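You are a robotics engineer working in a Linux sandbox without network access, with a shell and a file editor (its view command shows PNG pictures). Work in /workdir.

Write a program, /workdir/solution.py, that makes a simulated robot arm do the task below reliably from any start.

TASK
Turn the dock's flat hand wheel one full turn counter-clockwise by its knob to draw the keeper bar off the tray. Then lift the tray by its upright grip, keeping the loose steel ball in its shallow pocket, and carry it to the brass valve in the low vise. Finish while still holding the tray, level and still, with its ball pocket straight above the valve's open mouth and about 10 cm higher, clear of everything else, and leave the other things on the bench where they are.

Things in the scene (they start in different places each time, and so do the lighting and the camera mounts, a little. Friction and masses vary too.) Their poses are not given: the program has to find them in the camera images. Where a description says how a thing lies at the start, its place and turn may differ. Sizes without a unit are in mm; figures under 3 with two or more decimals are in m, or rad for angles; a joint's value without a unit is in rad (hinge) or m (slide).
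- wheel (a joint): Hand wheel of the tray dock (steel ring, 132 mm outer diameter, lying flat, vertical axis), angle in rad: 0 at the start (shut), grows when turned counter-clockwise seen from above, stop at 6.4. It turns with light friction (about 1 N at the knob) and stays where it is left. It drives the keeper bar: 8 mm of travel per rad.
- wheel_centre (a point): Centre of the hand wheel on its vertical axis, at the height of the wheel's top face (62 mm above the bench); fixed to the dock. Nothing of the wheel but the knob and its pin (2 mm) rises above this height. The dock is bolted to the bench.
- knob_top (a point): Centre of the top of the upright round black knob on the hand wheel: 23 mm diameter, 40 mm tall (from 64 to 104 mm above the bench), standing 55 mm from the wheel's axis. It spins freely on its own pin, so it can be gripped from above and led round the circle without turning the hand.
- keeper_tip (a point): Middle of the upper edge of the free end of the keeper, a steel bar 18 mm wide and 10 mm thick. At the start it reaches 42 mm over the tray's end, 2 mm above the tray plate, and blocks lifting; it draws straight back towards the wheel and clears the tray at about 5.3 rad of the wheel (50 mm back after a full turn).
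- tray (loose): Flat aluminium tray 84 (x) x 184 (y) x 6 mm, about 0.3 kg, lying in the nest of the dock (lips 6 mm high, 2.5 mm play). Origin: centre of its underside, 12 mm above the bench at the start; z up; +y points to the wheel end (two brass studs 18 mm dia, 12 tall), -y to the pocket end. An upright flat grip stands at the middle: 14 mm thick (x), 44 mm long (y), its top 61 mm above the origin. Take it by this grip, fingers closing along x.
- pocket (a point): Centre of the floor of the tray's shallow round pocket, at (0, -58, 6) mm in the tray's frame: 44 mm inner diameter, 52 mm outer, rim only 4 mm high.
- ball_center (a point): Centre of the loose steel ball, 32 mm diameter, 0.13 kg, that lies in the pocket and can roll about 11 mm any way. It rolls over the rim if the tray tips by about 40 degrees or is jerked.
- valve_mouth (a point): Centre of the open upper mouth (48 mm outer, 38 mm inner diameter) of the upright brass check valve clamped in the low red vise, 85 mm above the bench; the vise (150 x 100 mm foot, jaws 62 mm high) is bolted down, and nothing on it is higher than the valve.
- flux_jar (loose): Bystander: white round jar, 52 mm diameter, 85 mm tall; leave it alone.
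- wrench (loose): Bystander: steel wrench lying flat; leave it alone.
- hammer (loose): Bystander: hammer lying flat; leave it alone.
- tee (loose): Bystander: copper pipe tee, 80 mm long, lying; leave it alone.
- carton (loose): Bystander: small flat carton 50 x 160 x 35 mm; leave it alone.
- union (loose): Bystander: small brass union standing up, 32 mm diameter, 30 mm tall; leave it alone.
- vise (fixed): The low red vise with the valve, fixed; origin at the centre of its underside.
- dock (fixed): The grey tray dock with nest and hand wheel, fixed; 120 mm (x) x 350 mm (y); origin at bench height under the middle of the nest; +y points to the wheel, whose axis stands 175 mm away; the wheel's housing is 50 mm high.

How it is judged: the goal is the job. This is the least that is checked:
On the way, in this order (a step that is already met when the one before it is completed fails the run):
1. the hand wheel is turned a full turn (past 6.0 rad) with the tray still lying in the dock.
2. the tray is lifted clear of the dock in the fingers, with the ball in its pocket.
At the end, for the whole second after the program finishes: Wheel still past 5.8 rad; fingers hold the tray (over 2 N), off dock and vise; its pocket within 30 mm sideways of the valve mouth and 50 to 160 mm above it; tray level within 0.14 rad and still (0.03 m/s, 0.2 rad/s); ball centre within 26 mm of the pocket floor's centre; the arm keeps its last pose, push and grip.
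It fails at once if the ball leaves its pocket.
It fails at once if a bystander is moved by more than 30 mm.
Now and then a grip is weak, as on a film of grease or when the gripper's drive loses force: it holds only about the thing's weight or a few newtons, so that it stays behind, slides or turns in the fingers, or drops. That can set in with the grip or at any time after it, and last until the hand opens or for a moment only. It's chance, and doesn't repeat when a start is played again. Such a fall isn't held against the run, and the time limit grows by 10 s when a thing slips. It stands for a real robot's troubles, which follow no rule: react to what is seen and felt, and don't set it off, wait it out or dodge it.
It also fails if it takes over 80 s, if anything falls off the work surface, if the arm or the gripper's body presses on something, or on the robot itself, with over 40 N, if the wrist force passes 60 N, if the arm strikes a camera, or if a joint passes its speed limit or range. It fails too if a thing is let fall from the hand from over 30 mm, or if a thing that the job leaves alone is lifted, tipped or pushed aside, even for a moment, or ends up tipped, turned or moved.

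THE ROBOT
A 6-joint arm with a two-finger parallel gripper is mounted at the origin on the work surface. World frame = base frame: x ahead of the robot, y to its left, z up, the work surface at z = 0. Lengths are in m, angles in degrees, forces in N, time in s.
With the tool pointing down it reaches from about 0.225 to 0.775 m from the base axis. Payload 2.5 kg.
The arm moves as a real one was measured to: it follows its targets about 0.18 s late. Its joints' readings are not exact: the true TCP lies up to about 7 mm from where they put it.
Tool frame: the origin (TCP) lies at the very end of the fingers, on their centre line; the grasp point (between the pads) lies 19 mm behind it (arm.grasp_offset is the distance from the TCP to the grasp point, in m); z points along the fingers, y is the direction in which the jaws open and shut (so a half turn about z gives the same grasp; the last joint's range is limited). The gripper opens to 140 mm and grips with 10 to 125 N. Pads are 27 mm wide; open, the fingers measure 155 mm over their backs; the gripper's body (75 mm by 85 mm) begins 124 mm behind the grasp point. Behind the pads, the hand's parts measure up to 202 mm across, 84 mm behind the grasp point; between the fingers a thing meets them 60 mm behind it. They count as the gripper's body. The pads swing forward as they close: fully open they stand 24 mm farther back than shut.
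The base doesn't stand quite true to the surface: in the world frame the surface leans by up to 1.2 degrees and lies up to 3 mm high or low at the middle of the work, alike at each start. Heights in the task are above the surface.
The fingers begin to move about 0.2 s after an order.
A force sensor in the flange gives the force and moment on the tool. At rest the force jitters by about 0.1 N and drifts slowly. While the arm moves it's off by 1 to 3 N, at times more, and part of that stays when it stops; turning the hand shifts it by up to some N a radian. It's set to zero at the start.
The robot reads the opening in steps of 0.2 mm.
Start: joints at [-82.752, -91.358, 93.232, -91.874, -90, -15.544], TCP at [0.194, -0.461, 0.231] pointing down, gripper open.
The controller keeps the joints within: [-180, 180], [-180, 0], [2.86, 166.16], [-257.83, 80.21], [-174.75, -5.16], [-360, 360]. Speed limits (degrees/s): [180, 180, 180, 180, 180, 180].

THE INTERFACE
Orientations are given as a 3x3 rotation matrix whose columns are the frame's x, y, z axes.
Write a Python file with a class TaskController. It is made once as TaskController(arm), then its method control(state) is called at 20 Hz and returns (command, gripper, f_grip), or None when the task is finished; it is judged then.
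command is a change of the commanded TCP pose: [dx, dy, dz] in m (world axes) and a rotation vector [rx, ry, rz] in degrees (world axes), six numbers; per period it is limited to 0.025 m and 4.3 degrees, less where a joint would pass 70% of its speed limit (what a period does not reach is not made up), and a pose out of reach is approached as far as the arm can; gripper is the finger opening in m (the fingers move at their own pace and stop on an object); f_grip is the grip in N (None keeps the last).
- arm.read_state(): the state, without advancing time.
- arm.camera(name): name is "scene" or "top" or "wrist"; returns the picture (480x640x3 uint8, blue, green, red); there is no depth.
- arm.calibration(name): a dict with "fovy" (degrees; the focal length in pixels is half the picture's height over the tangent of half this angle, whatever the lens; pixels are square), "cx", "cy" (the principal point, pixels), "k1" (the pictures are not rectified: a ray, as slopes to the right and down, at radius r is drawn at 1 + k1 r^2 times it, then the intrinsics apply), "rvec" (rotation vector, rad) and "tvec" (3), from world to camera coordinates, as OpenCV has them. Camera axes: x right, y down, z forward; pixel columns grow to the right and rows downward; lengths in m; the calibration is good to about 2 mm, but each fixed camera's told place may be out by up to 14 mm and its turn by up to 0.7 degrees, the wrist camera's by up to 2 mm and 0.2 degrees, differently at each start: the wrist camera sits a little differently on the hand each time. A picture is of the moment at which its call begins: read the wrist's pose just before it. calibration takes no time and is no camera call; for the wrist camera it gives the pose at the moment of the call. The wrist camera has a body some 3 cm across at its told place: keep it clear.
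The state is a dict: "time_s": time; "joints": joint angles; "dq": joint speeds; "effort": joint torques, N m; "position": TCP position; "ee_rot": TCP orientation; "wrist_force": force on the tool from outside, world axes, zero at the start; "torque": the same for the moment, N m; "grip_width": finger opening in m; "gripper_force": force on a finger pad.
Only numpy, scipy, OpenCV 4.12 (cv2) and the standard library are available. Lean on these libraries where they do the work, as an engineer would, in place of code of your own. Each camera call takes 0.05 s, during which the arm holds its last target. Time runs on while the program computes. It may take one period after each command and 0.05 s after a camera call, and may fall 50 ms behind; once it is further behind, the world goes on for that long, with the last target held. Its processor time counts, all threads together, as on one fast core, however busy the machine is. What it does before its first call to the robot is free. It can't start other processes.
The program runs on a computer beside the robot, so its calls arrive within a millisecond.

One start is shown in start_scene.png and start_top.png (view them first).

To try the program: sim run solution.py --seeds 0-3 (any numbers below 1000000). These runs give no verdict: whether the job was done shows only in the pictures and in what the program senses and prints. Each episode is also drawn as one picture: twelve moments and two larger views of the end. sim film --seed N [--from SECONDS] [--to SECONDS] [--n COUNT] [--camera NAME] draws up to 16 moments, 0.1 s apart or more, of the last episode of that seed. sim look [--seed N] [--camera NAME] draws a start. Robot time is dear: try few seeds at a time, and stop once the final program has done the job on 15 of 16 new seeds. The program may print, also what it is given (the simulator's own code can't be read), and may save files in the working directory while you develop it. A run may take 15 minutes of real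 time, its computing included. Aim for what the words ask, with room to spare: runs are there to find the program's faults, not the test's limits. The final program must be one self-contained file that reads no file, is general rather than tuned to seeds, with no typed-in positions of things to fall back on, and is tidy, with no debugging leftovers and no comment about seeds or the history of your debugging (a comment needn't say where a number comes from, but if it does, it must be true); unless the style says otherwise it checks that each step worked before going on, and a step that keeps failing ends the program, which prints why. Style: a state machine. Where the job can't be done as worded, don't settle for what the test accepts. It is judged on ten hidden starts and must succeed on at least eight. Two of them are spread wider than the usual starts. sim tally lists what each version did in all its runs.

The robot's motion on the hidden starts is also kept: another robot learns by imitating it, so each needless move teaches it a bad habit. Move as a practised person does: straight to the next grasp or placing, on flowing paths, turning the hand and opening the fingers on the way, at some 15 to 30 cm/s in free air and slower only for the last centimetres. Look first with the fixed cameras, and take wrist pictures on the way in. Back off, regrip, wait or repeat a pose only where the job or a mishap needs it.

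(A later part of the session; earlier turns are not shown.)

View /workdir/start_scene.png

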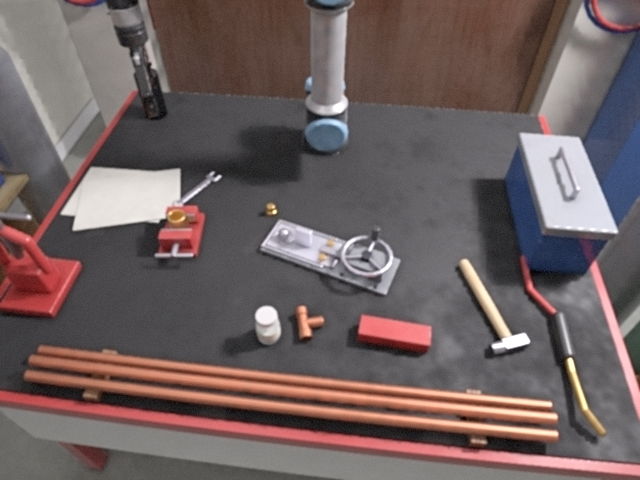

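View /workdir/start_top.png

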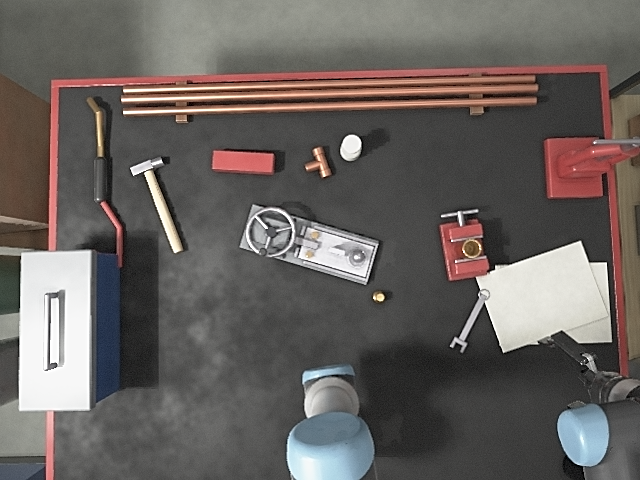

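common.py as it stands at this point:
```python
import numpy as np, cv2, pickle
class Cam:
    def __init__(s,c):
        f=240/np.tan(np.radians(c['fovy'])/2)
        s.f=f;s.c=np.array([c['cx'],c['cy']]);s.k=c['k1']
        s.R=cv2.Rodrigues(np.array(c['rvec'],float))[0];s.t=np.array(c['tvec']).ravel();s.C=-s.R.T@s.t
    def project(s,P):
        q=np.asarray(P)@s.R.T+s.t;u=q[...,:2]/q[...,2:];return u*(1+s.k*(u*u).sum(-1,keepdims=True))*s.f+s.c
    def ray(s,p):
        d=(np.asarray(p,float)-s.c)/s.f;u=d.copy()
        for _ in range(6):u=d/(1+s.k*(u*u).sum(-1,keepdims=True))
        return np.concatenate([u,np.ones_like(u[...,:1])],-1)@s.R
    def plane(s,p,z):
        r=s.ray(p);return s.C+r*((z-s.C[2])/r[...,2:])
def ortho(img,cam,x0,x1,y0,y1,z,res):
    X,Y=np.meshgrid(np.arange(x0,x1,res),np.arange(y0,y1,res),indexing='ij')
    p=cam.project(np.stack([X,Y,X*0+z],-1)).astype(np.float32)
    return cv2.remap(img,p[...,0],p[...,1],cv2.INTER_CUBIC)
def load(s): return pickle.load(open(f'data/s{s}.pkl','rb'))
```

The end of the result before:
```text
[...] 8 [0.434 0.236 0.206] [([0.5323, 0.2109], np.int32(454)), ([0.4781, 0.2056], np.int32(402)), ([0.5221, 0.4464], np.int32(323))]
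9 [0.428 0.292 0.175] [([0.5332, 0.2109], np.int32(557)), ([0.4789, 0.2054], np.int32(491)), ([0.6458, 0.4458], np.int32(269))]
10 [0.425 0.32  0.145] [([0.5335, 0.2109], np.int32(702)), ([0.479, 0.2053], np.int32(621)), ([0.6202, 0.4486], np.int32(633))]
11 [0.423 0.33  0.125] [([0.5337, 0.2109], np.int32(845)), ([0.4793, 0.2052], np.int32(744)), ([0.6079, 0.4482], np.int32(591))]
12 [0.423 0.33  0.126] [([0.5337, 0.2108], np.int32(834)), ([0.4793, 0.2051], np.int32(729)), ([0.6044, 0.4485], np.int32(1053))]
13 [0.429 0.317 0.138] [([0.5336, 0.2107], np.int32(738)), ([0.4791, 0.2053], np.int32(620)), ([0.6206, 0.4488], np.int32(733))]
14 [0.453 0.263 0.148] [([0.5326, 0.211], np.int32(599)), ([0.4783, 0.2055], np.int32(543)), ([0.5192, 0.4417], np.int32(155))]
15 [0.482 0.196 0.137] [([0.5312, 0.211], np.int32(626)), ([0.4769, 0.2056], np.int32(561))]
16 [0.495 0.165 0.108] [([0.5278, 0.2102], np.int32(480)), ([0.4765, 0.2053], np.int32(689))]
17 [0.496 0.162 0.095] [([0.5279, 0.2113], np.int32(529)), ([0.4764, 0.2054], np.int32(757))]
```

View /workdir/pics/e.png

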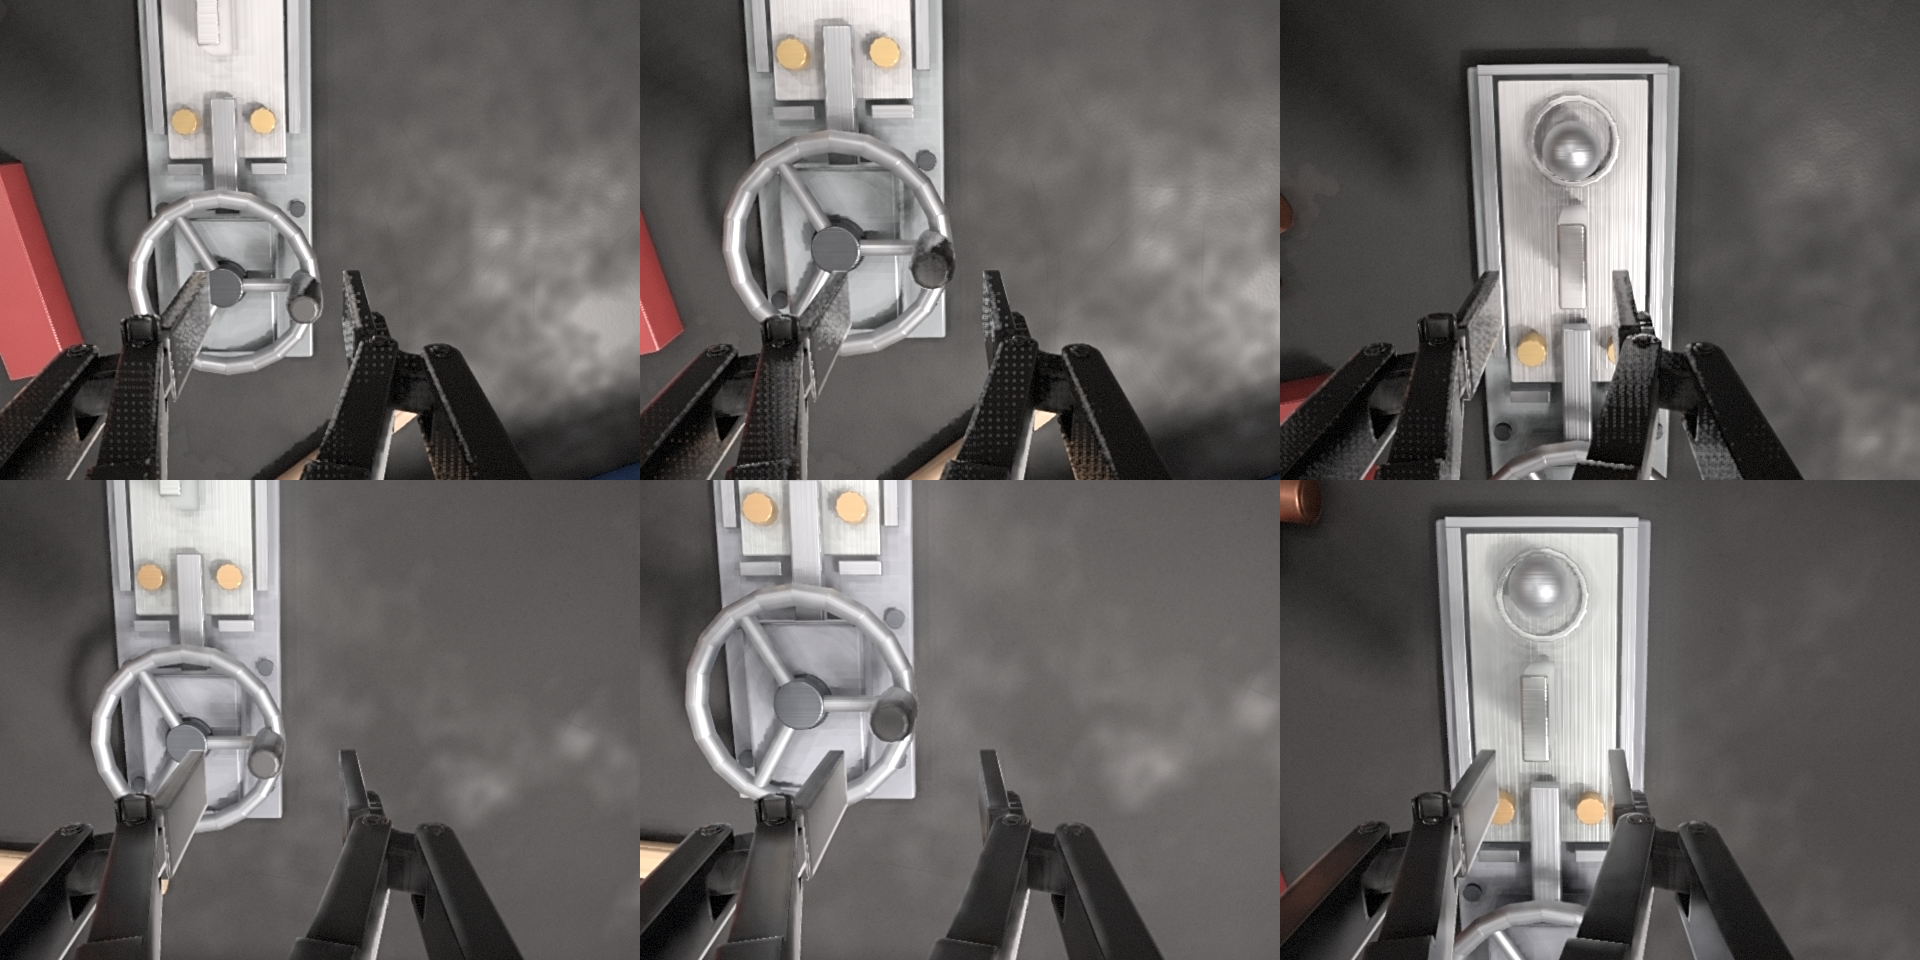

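```bash
cd /workdir; python3 - <<'E'
from common import *
from scipy.optimize import least_squares
from scipy.signal import lfilter
L,P,I=pickle.load(open('data/e841786.pkl','rb'))
t=np.array([s['time_s'] for s,p in L]);pos=np.array([s['position'] for s,p in L]);cmd=np.array([pos[0] if p is None else p for s,p in L])
T=np.arange(0,t[-1],.001)
for mode in('ramp','step'):
  kt=[0];kp=[cmd[0]]
  for i in range(1,len(t)):
    kt+=[t[i]-.05+1e-6,t[i] if mode=='ramp' else t[i]-.049];kp+=[cmd[i-1],cmd[i]]
  kp=np.array(kp)
  def sim(x):
    u=np.interp(T-x[0],kt,kp[:,1])-kp[0,1]
    for tau in x[1:]:
        a=np.exp(-.001/abs(tau));u=lfilter([1-a],[1,-a],u)
    return np.interp(t,T,u)+kp[0,1]-pos[:,1]
  for x0 in([.05,.1],[.03,.1,.03]):
    r=least_squares(sim,x0,diff_step=1e-2);print(mode,r.x,np.std(r.fun))
# ortho in dock frame
def loc(im,cam,o,a,z,y0,y1,res=.0004):
    ex=np.array([np.cos(a),np.sin(a),0]);ey=np.array([-np.sin(a),np.cos(a),0])
    Y,X=np.meshgrid(np.arange(y1,y0,-res),np.arange(-.08,.08,res),indexing='ij')
    p=cam.project(np.r_[o,z]+X[...,None]*ex+Y[...,None]*ey).astype(np.float32)
    return cv2.remap(im,p[...,0],p[...,1],cv2.INTER_CUBIC)
s1=np.array([.4987,.1805]);s2=np.array([.5504,.1633]);a=np.arctan2(*(s2-s1)[::-1]);o=(s1+s2)/2
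ims=[loc(P[i][0],Cam(P[i][1]),o,a,z,-.2,.2) for i,z in((11,.06),(8,.06),(14,.018),(17,.018))]
cv2.imwrite('pics/e.png',np.hstack(ims))
E
```

View /workdir/pics/e.png

```text
ramp [0.06867802 0.10898369] 0.0003102290182471833
ramp [0.03847881 0.09462119 0.04501168] 0.00016218400741070346
step [0.08959703 0.11260155] 0.00035780220544971415
step [0.06074294 0.09348033 0.04857376] 0.00016394703435832574
```

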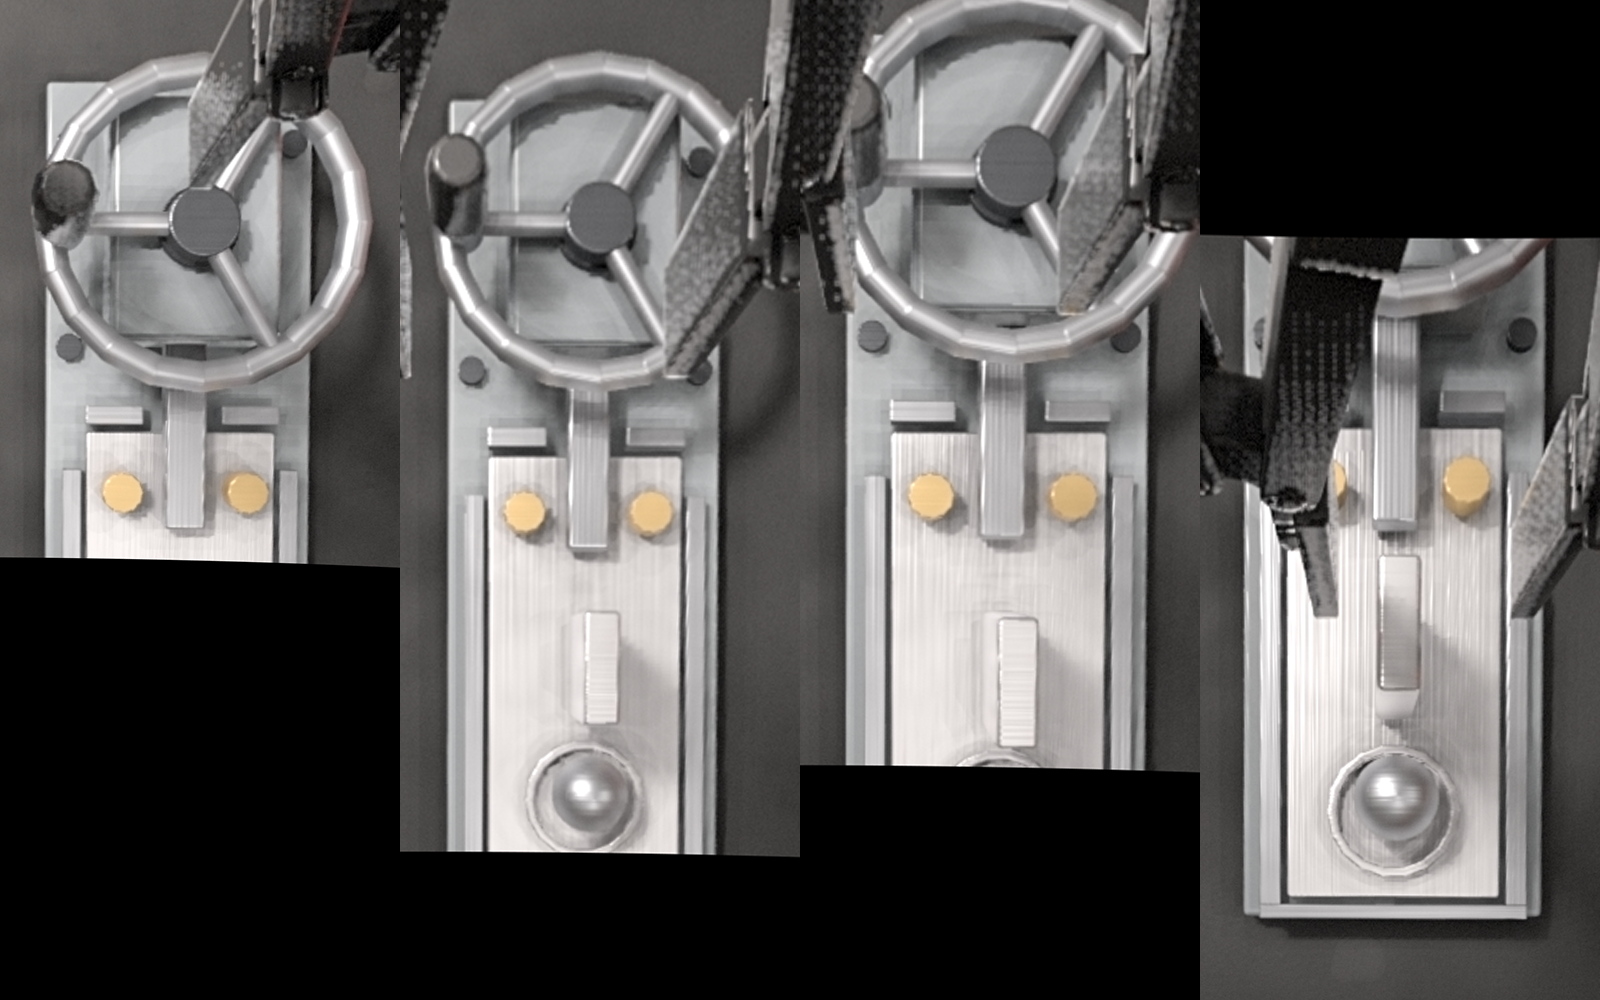

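```bash
cd /workdir; cat > solution.py <<'E'
"""Wind the dock's keeper back by the hand wheel, then carry the tray and its ball over the valve.

The top camera finds the dock and the valve; wrist pictures taken on the way refine them by fitting
the parts' outlines. Poses are 4x4 matrices in the world frame, lengths in m, angles in rad.
"""
from collections import Counter
from enum import Enum, auto
from itertools import combinations, product

import cv2
import numpy as np
from scipy.spatial.transform import Rotation

PERIOD = 0.05
UP = np.array([0.0, 0.0, 1.0])

# The parts.
RING_Z, RING_OUTER, RING_INNER = 0.056, 0.066, 0.054
HUB_Z, HUB_RADIUS, SPOKE_RADIUS = 0.062, 0.014, 0.0045
KNOB_ORBIT, KNOB_WIDTH, KNOB_TOP = 0.055, 0.023, 0.104
WHEEL_FROM_NEST = 0.175
TRAY_Z, TRAY_X, TRAY_Y, PLATE_Z, GRIP_WIDTH = 0.012, 0.042, 0.092, 0.006, 0.014
STUD_X, STUD_Y, STUD_Z, STUD_RADIUS = 0.027, 0.067, 0.017, 0.009
POCKET = np.array([0.0, -0.058, 0.006])
BALL_RADIUS, BALL_PLAY = 0.016, 0.011
VALVE_Z, VALVE_OUTER, VALVE_INNER = 0.085, 0.024, 0.019

# The job.
FULL_TURN, TURN_SHORTFALL = 2 * np.pi, 0.15
HOVER = 0.100                                   # pocket above the valve's mouth
KNOB_GRASP_Z = 0.075                            # fingertips above the bench
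TRAY_GRASP = np.array([0.0, -0.009, 0.020])     # fingertips in the tray's frame, towards the ball's weight
OPENING, KNOB_FORCE, TRAY_FORCE = 0.056, 30.0, 80.0
FREE_SPEED, CARRY_SPEED, TURN_RATE = 0.28, 0.21, 2.0
REACH = (0.27, 0.75)
BUMP_FORCE = 20.0
MAX_TRIES = 4


# ---------------------------------------------------------------- geometry

def pose(position, rotvec=(0, 0, 0)):
    result = np.eye(4)
    result[:3, :3] = Rotation.from_rotvec(rotvec).as_matrix()
    result[:3, 3] = position
    return result


def apply(frame, points):
    return np.asarray(points) @ frame[:3, :3].T + frame[:3, 3]


def rotvec_between(start, end):
    """The rotation, in world axes, that takes one pose's orientation to another's."""
    return Rotation.from_matrix(end[:3, :3] @ start[:3, :3].T).as_rotvec()


def blend(start, end, share):
    result = pose(start[:3, 3] + share * (end[:3, 3] - start[:3, 3]), share * rotvec_between(start, end))
    result[:3, :3] = result[:3, :3] @ start[:3, :3]
    return result


def heading(frame):
    return np.arctan2(frame[1, 0], frame[0, 0])


def spoke(angle):
    """Horizontal unit vector(s) at the given angle(s)."""
    angle = np.asarray(angle, float)
    return np.stack([np.cos(angle), np.sin(angle), np.zeros_like(angle)], -1)


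def wrap(angle, period=2 * np.pi):
    return (angle + period / 2) % period - period / 2


def hand_at(position):
    """The hand pointing down in a part's frame: jaws along its x, camera on its -y side."""
    result = pose(position)
    result[:3, :3] = [[0, -1, 0], [-1, 0, 0], [0, 0, -1]]
    return result


# ---------------------------------------------------------------- vision

def circle_edge(radius, z, bright_inside, count):
    """Edge points, each with the direction in which the picture gets brighter."""
    out = spoke(np.linspace(0, 2 * np.pi, count, endpoint=False))
    return np.hstack([radius * out + z * UP, -out if bright_inside else out])


def plate_edge(start, end, inward, count):
    return np.hstack([np.linspace((*start, PLATE_Z), (*end, PLATE_Z), count), np.tile((*inward, 0), (count, 1))])


WHEEL_EDGES = np.vstack([circle_edge(RING_OUTER, RING_Z, True, 72), circle_edge(RING_INNER, RING_Z, False, 60),
                         circle_edge(HUB_RADIUS, HUB_Z, False, 20)])
VALVE_EDGES = np.vstack([circle_edge(VALVE_OUTER, 0, True, 36), circle_edge(VALVE_INNER, 0, False, 36)])
TRAY_EDGES = np.vstack([plate_edge((-TRAY_X, -0.088), (-TRAY_X, 0.088), (1, 0), 45),
                        plate_edge((TRAY_X, -0.088), (TRAY_X, 0.088), (-1, 0), 45),
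                        plate_edge((-0.038, -TRAY_Y), (0.038, -TRAY_Y), (0, 1), 24),
                        plate_edge((-0.038, TRAY_Y), (-0.015, TRAY_Y), (0, -1), 8),
                        plate_edge((0.015, TRAY_Y), (0.038, TRAY_Y), (0, -1), 8)])
BLUE, GREEN = 0, 1


class View:
    """A picture with its camera model and a mask of what is hidden in it."""

    def __init__(self, image, calibration):
        self.image = cv2.GaussianBlur(image, (0, 0), 0.7).astype(np.float32)
        self.focal = image.shape[0] / 2 / np.tan(np.radians(calibration["fovy"]) / 2)
        self.centre = np.array([calibration["cx"], calibration["cy"]])
        self.k1 = calibration["k1"]
        self.from_world = pose(np.ravel(calibration["tvec"]), np.ravel(calibration["rvec"]))
        self.eye = np.linalg.inv(self.from_world)[:3, 3]
        self.clear = np.zeros(image.shape[:2], np.uint8)
        self.clear[4:-4, 4:-4] = 1

    def project(self, points):
        local = apply(self.from_world, points)
        slopes = np.clip(local[..., :2] / local[..., 2:], -1.5, 1.5)
        return self.centre + self.focal * slopes * (1 + self.k1 * np.sum(slopes ** 2, -1, keepdims=True))

    def at_height(self, pixels, z):
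        """Where the rays through the pixels meet the level z."""
        matrix = np.array([[self.focal, 0, self.centre[0]], [0, self.focal, self.centre[1]], [0, 0, 1]])
        slopes = cv2.undistortPoints(np.reshape(pixels, (-1, 1, 2)), matrix, np.array([self.k1, 0, 0, 0]))[:, 0]
        rays = np.c_[slopes, np.ones(len(slopes))] @ self.from_world[:3, :3]
        return self.eye + rays * (z - self.eye[2]) / rays[:, 2:]

    def hide_box(self, frame, xs, ys, zs):
        corners = self.project(apply(frame, list(product(xs, ys, zs))))
        cv2.fillConvexPoly(self.clear, cv2.convexHull(corners.astype(np.int32)), 0)

    def hide_fingers(self, hand, opening):
        for side in (-1, 1):
            face = side * (opening / 2 - 0.002)
            self.hide_box(hand, (-0.016, 0.016), (face, face + side * 0.013), (0.002, -0.070))
            self.hide_box(hand, (-0.020, 0.020), (face, face + side * 0.030), (-0.045, -0.125))
            self.hide_box(hand, (-0.020, 0.020), (face + side * 0.02, face + side * 0.065), (-0.065, -0.125))

    def sees(self, points):
        return pick(self.clear, self.project(points)) > 0

    def sample(self, layer, points):
        return pick(layer, self.project(points))

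    def brass(self):
        blue, green, red = cv2.split(self.image)
        return np.clip((green - blue - 0.5 * np.abs(red - green)) / (red + 30), 0, 0.25)

    def red(self):
        blue, green, red = cv2.split(self.image)
        return np.clip((red - 2 * green + blue) / (red + 30), 0, 0.3)


def pick(layer, pixels):
    """Interpolated values of a one-channel picture at an array of pixel positions."""
    grid = pixels.reshape(-1, pixels.shape[-2], 2).astype(np.float32)
    return cv2.remap(layer, grid, None, cv2.INTER_LINEAR).reshape(pixels.shape[:-1])


def offsets(*ranges):
    """All small moves (x, y, z, rx, ry, rz) on a grid given as (axis, half range, step) entries."""
    axes = [[0.0]] * 6
    for axis, half, step in ranges:
        axes[axis] = np.arange(-half, half + step / 2, step)
    return np.stack(np.meshgrid(*axes, indexing="ij"), -1).reshape(-1, 6)


def fit_edges(view, channel, edges, guess, freedom, search, min_seen):
    """Fit a part's edges to a picture; returns its pose, or None if they are not found.

    `search` lists coarse moves to try first, `freedom` how far each of the six may stray after that,
    `min_seen` the share of the edge points that must be in sight.
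    """
    layer = np.log(view.image[..., channel] + 20)

    def linearise(frame):
        seen = edges[view.sees(apply(frame, edges[:, :3]))]
        if len(seen) < min_seen * len(edges):
            return None
        points, brighter = seen[:, :3], seen[:, 3:]
        motions = [np.broadcast_to(e, points.shape) for e in np.eye(3)] + [np.cross(e, points) for e in np.eye(3)]
        pixels = view.project(apply(frame, points))
        jacobian = np.stack([view.project(apply(frame, points + 1e-4 * m)) - pixels for m in motions], -1) / 1e-4
        tangent = np.einsum("nij,nj->ni", jacobian[..., :3], np.cross(UP, brighter))
        normal = tangent[:, ::-1] * (-1, 1) / np.linalg.norm(tangent, axis=1, keepdims=True)
        return pixels, normal, jacobian

    def contrast(pixels, normal, span):
        return pick(layer, pixels + span * normal) - pick(layer, pixels - span * normal)

    model = linearise(guess)
    if model is None:
        return None
    pixels, normal, jacobian = model
    shifted = pixels + np.tensordot(search, jacobian, (1, 2))
    best = search[np.clip(contrast(shifted, normal, 1.5), -0.1, 0.25).sum(1).argmax()]
    frame, strayed = guess @ pose(best[:3], best[3:]), np.zeros(6)

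    for width in (3.0, 2.0, 1.2, 1.0):
        model = linearise(frame)
        if model is None:
            return None
        pixels, normal, jacobian = model
        along = np.linspace(-1.5 * width, 1.5 * width, 25)
        profile = contrast(pixels + along[:, None, None] * normal, normal, 0.8)
        miss, strength = along[profile.argmax(0)], profile.max(0)
        weight = np.clip(strength / 0.15, 0, 1) * np.clip(1 - (miss / along[-1]) ** 2, 0, 1) ** 2
        rows = np.einsum("ni,nij->nj", normal, jacobian)
        stiffness = 1 / np.square(freedom)
        step = np.linalg.solve(rows.T * weight @ rows + np.diag(stiffness), rows.T @ (weight * miss) - stiffness * strayed)
        frame, strayed = frame @ pose(step[:3], step[3:]), strayed + step
    found = np.mean((np.abs(miss) < 1.2) & (strength > 0.04))
    return frame if found > 0.5 else None


def disc(inner, outer, cell):
    """Averaging kernel for an annulus."""
    radius = np.hypot(*np.mgrid[-40:41, -40:41]) * cell
    kernel = np.clip((radius - inner) / cell + 0.5, 0, 1) * np.clip((outer - radius) / cell + 0.5, 0, 1)
    return (kernel / kernel.sum()).astype(np.float32)


def survey_bench(view):
    """Rough poses of the wheel (turned like the dock) and the valve's mouth from above, or None."""
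    cell = 0.002
    bench = np.stack(np.meshgrid(np.arange(0.15, 0.88, cell), np.arange(-0.62, 0.58, cell), 0.0), -1)[:, :, 0]
    brass = view.brass()

    # The wheel is a thin bright ring.
    grey = view.sample(view.image[..., BLUE], bench + RING_Z * UP)
    thin = cv2.morphologyEx(grey, cv2.MORPH_TOPHAT, cv2.getStructuringElement(cv2.MORPH_ELLIPSE, (11, 11)))
    ring = disc(0.056, 0.065, cell) - (disc(0.069, 0.076, cell) + disc(0.044, 0.052, cell)) / 2
    wheel_score = cv2.filter2D(np.minimum(thin, 60), -1, ring)
    centre = bench.reshape(-1, 3)[wheel_score.argmax()]

    # The tray's two brass studs show which way the dock points.
    yaws = np.radians(np.arange(360))
    middle = centre + (STUD_Y - WHEEL_FROM_NEST) * spoke(yaws + np.pi / 2) + (TRAY_Z + STUD_Z) * UP
    studs = np.stack([middle + side * STUD_X * spoke(yaws) for side in (-1, 1)])
    stud_score = view.sample(cv2.GaussianBlur(brass, (0, 0), 1.5), studs).min(0)

    # The valve is a brass disc with red around it.
    mouths = view.project(bench + VALVE_Z * UP)
    valve_score = cv2.filter2D(pick(brass, mouths), -1, disc(0, VALVE_OUTER, cell) - disc(0.028, 0.036, cell)).clip(0)
    valve_score *= cv2.filter2D(pick(view.red(), mouths), -1, disc(0.028, 0.055, cell))

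    if wheel_score.max() < 15 or stud_score.max() < 0.015 or valve_score.max() < 0.005:
        return None
    mouth = bench.reshape(-1, 3)[valve_score.argmax()] + VALVE_Z * UP
    return pose(centre, yaws[stud_score.argmax()] * UP), pose(mouth)


def find_stud_pair(view, expected, within):
    """The tray's level pose from the pair of brass studs nearest to where it is expected, or None."""
    stud_middle = apply(expected, (0, STUD_Y, STUD_Z))
    _, _, stats, centroids = cv2.connectedComponentsWithStats((view.brass() > 0.06).astype(np.uint8))
    area = np.pi * (STUD_RADIUS * view.focal / (view.eye[2] - stud_middle[2])) ** 2
    blobs = centroids[(stats[:, cv2.CC_STAT_AREA] > 0.7 * area) & (stats[:, cv2.CC_STAT_AREA] < 1.9 * area)]
    if len(blobs) < 2:
        return None
    best = None
    for first, second in combinations(view.at_height(blobs, stud_middle[2]), 2):
        across, middle = second - first, (first + second) / 2
        distance = np.linalg.norm(middle - stud_middle)
        if abs(np.linalg.norm(across) - 2 * STUD_X) < 0.007 and distance < within:
            yaw = heading(expected) + wrap(np.arctan2(across[1], across[0]) - heading(expected), np.pi)
            best, within = pose(middle, yaw * UP) @ pose((0, -STUD_Y, -STUD_Z)), distance
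    return best


def find_tray(view, expected, within):
    """Pose of the tray lying at rest."""
    guess = find_stud_pair(view, expected, within)
    if guess is None:
        return None
    search = offsets((0, 0.002, 0.001), (1, 0.003, 0.001), (2, 0.012, 0.004), (5, 0.03, 0.01))
    return fit_edges(view, BLUE, TRAY_EDGES, guess, (0.003, 0.003, 0.005, 0.01, 0.005, 0.03), search, 0.3)


def find_held_tray(view, expected):
    """Pose of the tray between the pads, where it can only slide and pitch."""
    search = offsets((1, 0.012, 0.0015), (2, 0.012, 0.004), (3, 0.12, 0.04), (0, 0.002, 0.001))
    return fit_edges(view, BLUE, TRAY_EDGES, expected, (0.002, 0.005, 0.005, 0.06, 0.002, 0.02), search, 0.25)


def find_wheel(view, expected):
    search = offsets((0, 0.009, 0.001), (1, 0.009, 0.001), (2, 0.006, 0.006))
    return fit_edges(view, GREEN, WHEEL_EDGES, expected, (0.003, 0.003, 0.005, 1e-5, 1e-5, 1e-5), search, 0.55)


def find_valve(view, expected):
    search = offsets((0, 0.018, 0.001), (1, 0.018, 0.001))
    return fit_edges(view, GREEN, VALVE_EDGES, expected, (0.003, 0.003, 0.002, 1e-5, 1e-5, 1e-5), search, 0.6)


def spoke_angle(view, wheel):
    """World angle of one of the wheel's three spokes; the knob stands at the end of a spoke."""
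    angles = np.radians(np.arange(0, 360, 0.5))
    axis = wheel[:3, 3] + RING_Z * UP + np.linspace(0.019, 0.048, 12)[:, None, None] * spoke(angles)
    layer, aside = np.log(view.image[..., GREEN] + 20), spoke(angles + np.pi / 2)
    seen = view.sees(axis)
    ridge = np.zeros(len(angles))
    for side in (-1, 1):
        step = view.sample(layer, axis + 0.3 * side * SPOKE_RADIUS * aside) - view.sample(layer, axis + 1.15 * side * SPOKE_RADIUS * aside)
        ridge += (np.clip(step, -0.25, 0.25) * seen).sum(0)
    return angles[ridge.reshape(3, -1).sum(0).argmax()]


def knob_angle(view, wheel):
    """World angle of the spoke at whose end the black knob hides the bright ring."""
    ends = spoke_angle(view, wheel) + np.arange(3) * 2 * np.pi / 3
    ring = wheel[:3, 3] + HUB_Z * UP + 0.059 * spoke(ends[:, None] + np.linspace(-0.1, 0.1, 7))
    return ends[view.sample(view.image[..., GREEN], ring).mean(1).argmin()]


# ---------------------------------------------------------------- motion

def ramped(length, speed, ease_in, ease_out):
    """Times and distances covered for a move with cosine speed ramps at both ends."""
    duration = max(length / speed + (ease_in + ease_out) / 2, 0.75 * (ease_in + ease_out))
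    times = np.linspace(0, duration, 400)
    rate = np.square(np.sin(np.pi / 2 * np.minimum(times / ease_in, 1))
                     * np.sin(np.pi / 2 * np.minimum((duration - times) / ease_out, 1)))
    covered = np.cumsum(rate)
    return times, length * covered / covered[-1]


class Move:
    """A cubic Bezier move of the hand to a goal that may be corrected on the way.

    `bends` gives the two inner control points from the start and goal positions.
    """

    def __init__(self, start, goal, bends, speed, ease_in, ease_out):
        self.start, self.goal, self.bends = start, goal, bends
        self.aim = goal()
        self.knots = np.linspace(0, 1, 100)
        self.arc = np.r_[0, np.cumsum(np.linalg.norm(np.diff(self.curve(self.knots), axis=0), axis=1))] + 1e-9 * self.knots
        self.times, self.covered = ramped(self.arc[-1], speed, ease_in, ease_out)
        self.time = 0.0

    def curve(self, u):
        first, last = self.start[:3, 3], self.aim[:3, 3]
        weights = np.stack([(1 - u) ** 3, 3 * u * (1 - u) ** 2, 3 * u ** 2 * (1 - u), u ** 3], -1)
        return weights @ np.array([first, *self.bends(first, last), last])

    @property
    def time_left(self):
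        return self.times[-1] - self.time

    @property
    def done(self):
        return self.time_left <= 0 and np.linalg.norm(self.aim[:3, 3] - self.goal()[:3, 3]) < 0.0005

    def advance(self, seconds):
        self.time += seconds
        self.aim = blend(self.aim, self.goal(), 0.25)
        distance = np.interp(self.time, self.times, self.covered)
        turned = np.clip(distance / self.arc[-1] / 0.8, 0, 1)
        result = blend(self.start, self.aim, turned ** 2 * (3 - 2 * turned))
        result[:3, 3] = self.curve(np.interp(distance, self.arc, self.knots))
        return result


def straight(first, last):
    return (2 * first + last) / 3, (first + 2 * last) / 3


# ---------------------------------------------------------------- the job

class State(Enum):
    SURVEY = auto()
    REACH_KNOB = auto()
    TURN_WHEEL = auto()
    RELEASE_KNOB = auto()
    REACH_TRAY = auto()
    CARRY = auto()
    DONE = auto()


class Failure(Exception):
    """The job cannot go on; the message says why."""


class TaskController:
    """State machine. Each state is a generator that yields hand targets and returns the next state."""

    def __init__(self, arm):
        self.arm = arm
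        self.handlers = {State.SURVEY: self.survey, State.REACH_KNOB: self.reach_knob,
                         State.TURN_WHEEL: self.turn_wheel, State.RELEASE_KNOB: self.release_knob,
                         State.REACH_TRAY: self.reach_tray, State.CARRY: self.carry}
        self.machine = self.run()
        self.tries = Counter()
        self.sensed = self.target = None
        self.opening, self.grip_force = OPENING, KNOB_FORCE
        self.force_zero = np.zeros(3)

    def control(self, state):
        self.sensed = state
        if self.target is None:
            self.target = self.hand
        wanted = next(self.machine, None)
        if wanted is None:
            return None
        shift, turn = wanted[:3, 3] - self.target[:3, 3], rotvec_between(self.target, wanted)
        share = 1 / max(1, np.linalg.norm(shift) / 0.024, np.linalg.norm(turn) / np.radians(4))
        self.target = blend(self.target, wanted, share)
        return np.r_[share * shift, np.degrees(share * turn)], self.opening, self.grip_force

    def run(self):
        state = State.SURVEY
        try:
            while state is not State.DONE:
                self.tries[state] += 1
                if self.tries[state] > MAX_TRIES:
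                    raise Failure("still not done after %d tries" % MAX_TRIES)
                self.report(state.name)
                state = yield from self.handlers[state]()
        except Failure as reason:
            self.report("giving up in %s: %s" % (state.name, reason))

    def report(self, text):
        print("%5.2f s  %s" % (self.sensed["time_s"], text))

    # ---- sensing

    @property
    def hand(self):
        result = pose(self.sensed["position"])
        result[:3, :3] = self.sensed["ee_rot"]
        return result

    @property
    def force(self):
        return self.sensed["wrist_force"] - self.force_zero

    def holds(self, width):
        return abs(self.sensed["grip_width"] - width) < 0.005

    def wrist_view(self):
        self.sensed = self.arm.read_state()
        calibration = self.arm.calibration("wrist")
        view = View(self.arm.camera("wrist"), calibration)
        view.hide_fingers(self.hand, self.sensed["grip_width"])
        return view

    # ---- moving

    def follow(self, move, look=None, every=4, stop=lambda: False):
        """Run a move, passing a wrist picture to `look` every few periods; False if `stop` cuts it short.

        The arm's target stands still for a picture, so the steps on both sides of one are half again as long.
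        """
        count = 0
        while not move.done:
            count += 1
            looks = look is not None and move.time_left > 0.25
            if looks and count % every == 0:
                look(self.wrist_view())
            if stop():
                return False
            yield move.advance(1.5 * PERIOD if looks and count % every in (0, every - 1) else PERIOD)
        return True

    def close_on(self, width, force):
        """Close the fingers; True if they stop on something of the given width."""
        self.opening, self.grip_force = 0.0, force
        for _ in range(4):
            yield self.target
        self.force_zero = self.sensed["wrist_force"]
        for _ in range(16):
            before = self.sensed["grip_width"]
            yield self.yielded(self.target)
            if before < OPENING - 0.005 and abs(self.sensed["grip_width"] - before) < 0.0005:
                break
        return self.holds(width)

    def give(self):
        """One period's movement with the force on the hand, beyond the sensor's error."""
        size = np.linalg.norm(self.force)
        return self.force / max(size, 1e-6) * min(max(size - 3.0, 0) * 0.00002, 0.0006)

    def yielded(self, target):
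        return pose(self.give()) @ target

    # ---- goals

    def knob_grasp(self):
        knob = self.wheel[:3, 3] + KNOB_ORBIT * spoke(self.knob_start + self.turned) + KNOB_GRASP_Z * UP
        return pose(knob, self.hand_yaw * UP) @ hand_at((0, 0, 0))

    def tray_grasp(self):
        return self.tray @ hand_at(TRAY_GRASP)

    def over_valve(self):
        tray = pose(self.valve[:3, 3] + HOVER * UP, self.carry_yaw * UP) @ pose(-POCKET)
        return tray @ np.linalg.inv(self.tray_in_hand)

    # ---- states

    def survey(self):
        view = View(self.arm.camera("top"), self.arm.calibration("top"))
        found = survey_bench(view)
        if found is None:
            self.report("the dock or the valve is not to be seen from above")
            yield self.target
            return State.SURVEY
        self.wheel, self.valve = found
        self.tray = self.wheel @ pose((0, -WHEEL_FROM_NEST, TRAY_Z))
        self.valve_from_wheel = self.valve[:3, 3] - self.wheel[:3, 3]
        self.knob_start, self.turned = knob_angle(view, self.wheel), 0.0
        self.hand_yaw = heading(self.wheel)
        self.wheel_seen = False
        return State.REACH_KNOB

    def look_at_dock(self, view):
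        if not self.wheel_seen:
            tray = find_tray(view, self.tray, 0.05)
            if tray is not None:
                self.tray, self.wheel = tray, pose(apply(tray, (0, WHEEL_FROM_NEST, -TRAY_Z)), heading(tray) * UP)
                self.hand_yaw = heading(tray)
        wheel = find_wheel(view, self.wheel)
        if wheel is not None:
            self.wheel, self.wheel_seen = wheel, True
            self.knob_start += wrap(spoke_angle(view, wheel) - self.knob_start, 2 * np.pi / 3)

    def reach_knob(self):
        def bends(first, last):
            return (2 * first + last) / 3 + 0.06 * UP, last + 0.20 * UP
        move = Move(self.target, self.knob_grasp, bends, FREE_SPEED, 0.6, 1.4)
        yield from self.follow(move, self.look_at_dock, stop=lambda: not self.wheel_seen and self.target[2, 3] < 0.14)
        if not self.wheel_seen:
            raise Failure("no wheel")
        return State.TURN_WHEEL

    def turn_wheel(self):
        if not (yield from self.close_on(KNOB_WIDTH, KNOB_FORCE)):
            raise Failure("no knob")
        first = self.turned
        centre = pose(-KNOB_ORBIT * spoke(self.knob_start + first)) @ self.target
        times, angles = ramped(FULL_TURN - first, TURN_RATE, 0.6, 0.7)
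        for time in np.arange(PERIOD, times[-1] + 4 * PERIOD, PERIOD):
            turned = first + np.interp(time, times, angles)
            rate, self.turned = (turned - self.turned) / PERIOD, turned
            radius = KNOB_ORBIT * (1 + 0.0055 * rate ** 2)      # the arm's lag cuts the circle by this much
            centre = self.yielded(centre)
            yield pose(radius * spoke(self.knob_start + turned)) @ centre
            if np.linalg.norm(self.force) > 35:
                raise Failure("force")
        return State.RELEASE_KNOB

    def release_knob(self):
        self.opening = OPENING
        for _ in range(5):
            yield self.target
        view = self.wrist_view()
        wheel = find_wheel(view, self.wheel)
        self.report("wheel %s %.3f" % (wheel is not None, FULL_TURN + wrap(spoke_angle(view, self.wheel) - self.knob_start, 2 * np.pi / 3)))
        self.valve = pose(self.wheel[:3, 3] + self.valve_from_wheel)
        return State.REACH_TRAY

    def look_at_tray(self, view):
        tray = find_tray(view, self.tray, 0.03)
        if tray is not None:
            self.tray = tray

    def reach_tray(self):
        def bends(first, last):
            return first + 0.09 * UP, last + 0.15 * UP
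        yield from self.follow(Move(self.target, self.tray_grasp, bends, FREE_SPEED, 0.5, 1.1), self.look_at_tray)
        return State.CARRY

    def look_in_hand(self, view):
        tray = find_held_tray(view, self.hand @ self.tray_in_hand)
        if tray is not None:
            self.tray_in_hand = np.linalg.inv(self.hand) @ tray
        view.hide_box(self.hand @ self.tray_in_hand, (-0.045, 0.045), (-0.095, 0.095), (0, PLATE_Z))
        valve = find_valve(view, self.valve)
        if valve is not None:
            self.valve = valve

    def carry(self):
        if not (yield from self.close_on(GRIP_WIDTH, TRAY_FORCE)):
            raise Failure("no grip")
        self.tray_in_hand = np.linalg.inv(self.hand) @ self.tray
        self.carry_yaw = heading(self.tray)

        def bends(first, last):
            above = np.r_[first[:2], last[2]]
            return first + 0.8 * (above - first), above + 0.15 * (last - above)
        yield from self.follow(Move(self.target, self.over_valve, bends, CARRY_SPEED, 1.0, 1.3), self.look_in_hand)
        for _ in range(8):
            yield self.target
        self.wrist_view()
        return State.DONE
E
cat > off1.py <<'E'
import pickle,time,numpy as np,cv2,solution as S
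np.set_printoptions(precision=4,suppress=True,linewidth=200)
def pp(T): return None if T is None else np.r_[T[:3,3]*1000,np.degrees(S.Rotation.from_matrix(T[:3,:3]).as_rotvec())].round(1)
def mk(p):
    im,c,st=p;v=S.View(im,c);H=S.pose(st['position']);H[:3,:3]=st['ee_rot'];v.hide_fingers(H,st['grip_width']);return v,H
if __name__=='__main__':
  for s in range(12):
    d=pickle.load(open(f'data/s{s}.pkl','rb'));t=time.process_time();v=S.View(*d['top']);w,va=S.survey_bench(v)
    print(s,pp(w),pp(va),np.degrees(S.wrap(S.knob_angle(v,w)-S.heading(w)-np.pi)).round(1),round(time.process_time()-t,3))
  ims=[]
  for s,k in enumerate(('841786','562578')):
    d=pickle.load(open(f'data/s{s}.pkl','rb'));w,va=S.survey_bench(S.View(*d['top']))
    tray=w@S.pose((0,-.175,.012))
    L,P,I=pickle.load(open(f'data/e{k}.pkl','rb'))
    for i,p in enumerate(P):
        t=time.process_time();v,H=mk(p);T=S.find_tray(v,tray,.05);t1=time.process_time()
        if T is not None: tray=T;w=S.pose(S.apply(T,(0,.175,-.012)),S.heading(T)*S.UP)
        W=S.find_wheel(v,w);a=None if W is None else np.degrees(S.wrap(S.spoke_angle(v,W)-S.heading(w)-np.pi,2*np.pi/3)).round(1);t2=time.process_time()
        V=S.find_valve(v,va)
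        print(i,'T',pp(T),'pred',pp(w)[:3],'W',pp(W),a,'V',pp(V),round(t1-t,3),round(t2-t1,3))
        if i in(8,11,17):
            im=p[0].copy();im[v.clear==0,0]=200
            for F,E in((T,S.TRAY_EDGES),(W,S.WHEEL_EDGES)):
                if F is not None:
                    for q in v.project(S.apply(F,E[:,:3])):cv2.circle(im,tuple(np.round(q).astype(int).tolist()),1,(0,0,255),-1)
            ims.append(im)
  cv2.imwrite('pics/e.png',np.vstack([np.hstack(ims[:3]),np.hstack(ims[3:])]))
E
python3 off1.py
```

View /workdir/pics/e.png

```text
0 [566. 280.   0.   0.   0. -19.] [ 494. -342.   85.    0.    0.    0.] 0.0 0.091
1 [478. 336.   0.   0.   0.   6.] [ 594. -236.   85.    0.    0.    0.] -0.0 0.075
2 [496. 292.   0.   0.   0.  11.] [ 464. -176.   85.    0.    0.    0.] 0.5 0.074
3 [554.  84.   0.   0.   0.   8.] [ 504. -306.   85.    0.    0.    0.] 0.5 0.062
4 [632. 104.   0.   0.   0.  -7.] [ 478. -318.   85.    0.    0.    0.] -0.5 0.067
5 [588. 240.   0.   0.   0. -20.] [ 566. -320.   85.    0.    0.    0.] 0.5 0.071
6 [662.  78.   0.   0.   0. -28.] [ 614. -270.   85.    0.    0.    0.] 0.0 0.06
7 [500. 102.   0.   0.   0. -11.] [ 636. -286.   85.    0.    0.    0.] 1.5 0.062
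8 [518. 238.   0.   0.   0. -20.] [ 518. -174.   85.    0.    0.    0.] 1.0 0.06
9 [588. 294.   0.   0.   0.  -4.] [ 638. -164.   85.    0.    0.    0.] 1.5 0.062
10 [578. 170.   0.   0.   0. -10.] [ 470. -240.   85.    0.    0.    0.] 0.0 0.062
11 [604. 144.   0.   0.   0. -44.] [ 558. -368.   85.    0.    0.    0.] 2.0 0.067
0 T None pred [566. 280.   0.] W None None V None 0.007 0.001
1 T None pred [566. 280.   0.] W None None V None 0.003 0.001
2 T None pred [566. 280.   0.] W None None V None 0.003 0.001
3 T None pred [566. 280.   0.] W None None V [ 488.7 -347.6   81.8   -0.     0.     0. ] 0.004 0.001
4 T None pred [566. 280.   0.] W None None V [ 490.1 -348.3   82.6    0.     0.    -0. ] 0.012 0.0
5 T None pred [566. 280.   0.] W None None V None 0.014 0.001
6 T [498.6 108.7  16.7   0.4  -0.1 -18.5] pred [554.3 274.7   6.1] W None None V None 0.045 0.0
7 T [500.5 109.2  18.3   0.2  -0.  -18.5] pred [555.9 275.2   7. ] W None None V None 0.043 0.029
8 T [501.6 109.6  18.8   0.4  -0.1 -18.6] pred [557.4 275.6   8.2] W None None V None 0.032 0.015
9 T [502.3 110.1  19.1   0.2  -0.  -18.7] pred [558.4 276.    7.6] W [561.9 279.7   1.7   0.   -0.  -18.7] 9.2 V None 0.018 0.03
10 T [502.3 110.4  19.3   0.1  -0.  -18.9] pred [558.9 276.    7.5] W None None V None 0.032 0.016
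11 T [502.6 110.3  18.8   0.    0.  -18.7] pred [558.8 276.    7. ] W None None V None 0.03 0.016
12 T [502.4 110.3  19.1  -0.    0.  -18.8] pred [558.9 275.9   7. ] W None None V None 0.026 0.016
13 T [502.4 110.1  19.1   0.1  -0.  -18.7] pred [558.5 275.9   7.4] W None None V None 0.017 0.016
14 T [502.  109.9  17.9   0.4  -0.1 -18.5] pred [557.7 275.9   7.1] W None None V None 0.03 0.015
15 T [501.2 109.8  17.1   0.3  -0.1 -18.6] pred [557.1 275.8   6. ] W None None V None 0.032 0.0
16 T None pred [557.1 275.8   6. ] W None None V None 0.01 0.0
17 T None pred [557.1 275.8   6. ] W None None V None 0.002 0.01
0 T None pred [478. 336.   0.] W None None V None 0.005 0.001
1 T None pred [478. 336.   0.] W None None V None 0.003 0.001
2 T None pred [478. 336.   0.] W None None V None 0.004 0.001
3 T None pred [478. 336.   0.] W None None V None 0.003 0.0
4 T None pred [478. 336.   0.] W None None V None 0.003 0.001
5 T None pred [478. 336.   0.] W None None V None 0.005 0.0
6 T None pred [478. 336.   0.] W None None V None 0.011 0.0
7 T [509.7 141.8  17.9   0.2  -0.1   5.9] pred [491.8 315.9   6.4] W None None V None 0.031 0.015
8 T [510.9 142.3  18.6   0.4   0.    5.8] pred [493.1 316.5   7.8] W None None V None 0.03 0.016
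9 T [511.6 142.6  18.9   0.2   0.    5.8] pred [493.8 316.7   7.4] W None None V None 0.029 0.016
10 T [512.  142.7  18.3   0.    0.    5.7] pred [494.5 316.8   6.5] W None None V None 0.017 0.016
11 T None pred [494.5 316.8   6.5] W [497.3 320.4  -0.5  -0.   -0.    5.7] 1.3 V None 0.002 0.03
12 T None pred [494.5 316.8   6.5] W [497.5 320.3  -1.   -0.   -0.    5.7] 1.3 V None 0.012 0.031
13 T [511.9 142.6  18.6  -0.   -0.    5.7] pred [494.6 316.7   6.6] W None None V None 0.017 0.015
14 T [511.3 142.2  18.4   0.4  -0.    5.9] pred [493.3 316.4   7.6] W None None V None 0.018 0.016
15 T [510.5 141.7  17.2   0.9   0.    5.9] pred [492.4 316.    8. ] W None None V None 0.03 0.0
16 T None pred [492.4 316.    8. ] W None None V None 0.014 0.0
17 T None pred [492.4 316.    8. ] W None None V None 0.002 0.012
```

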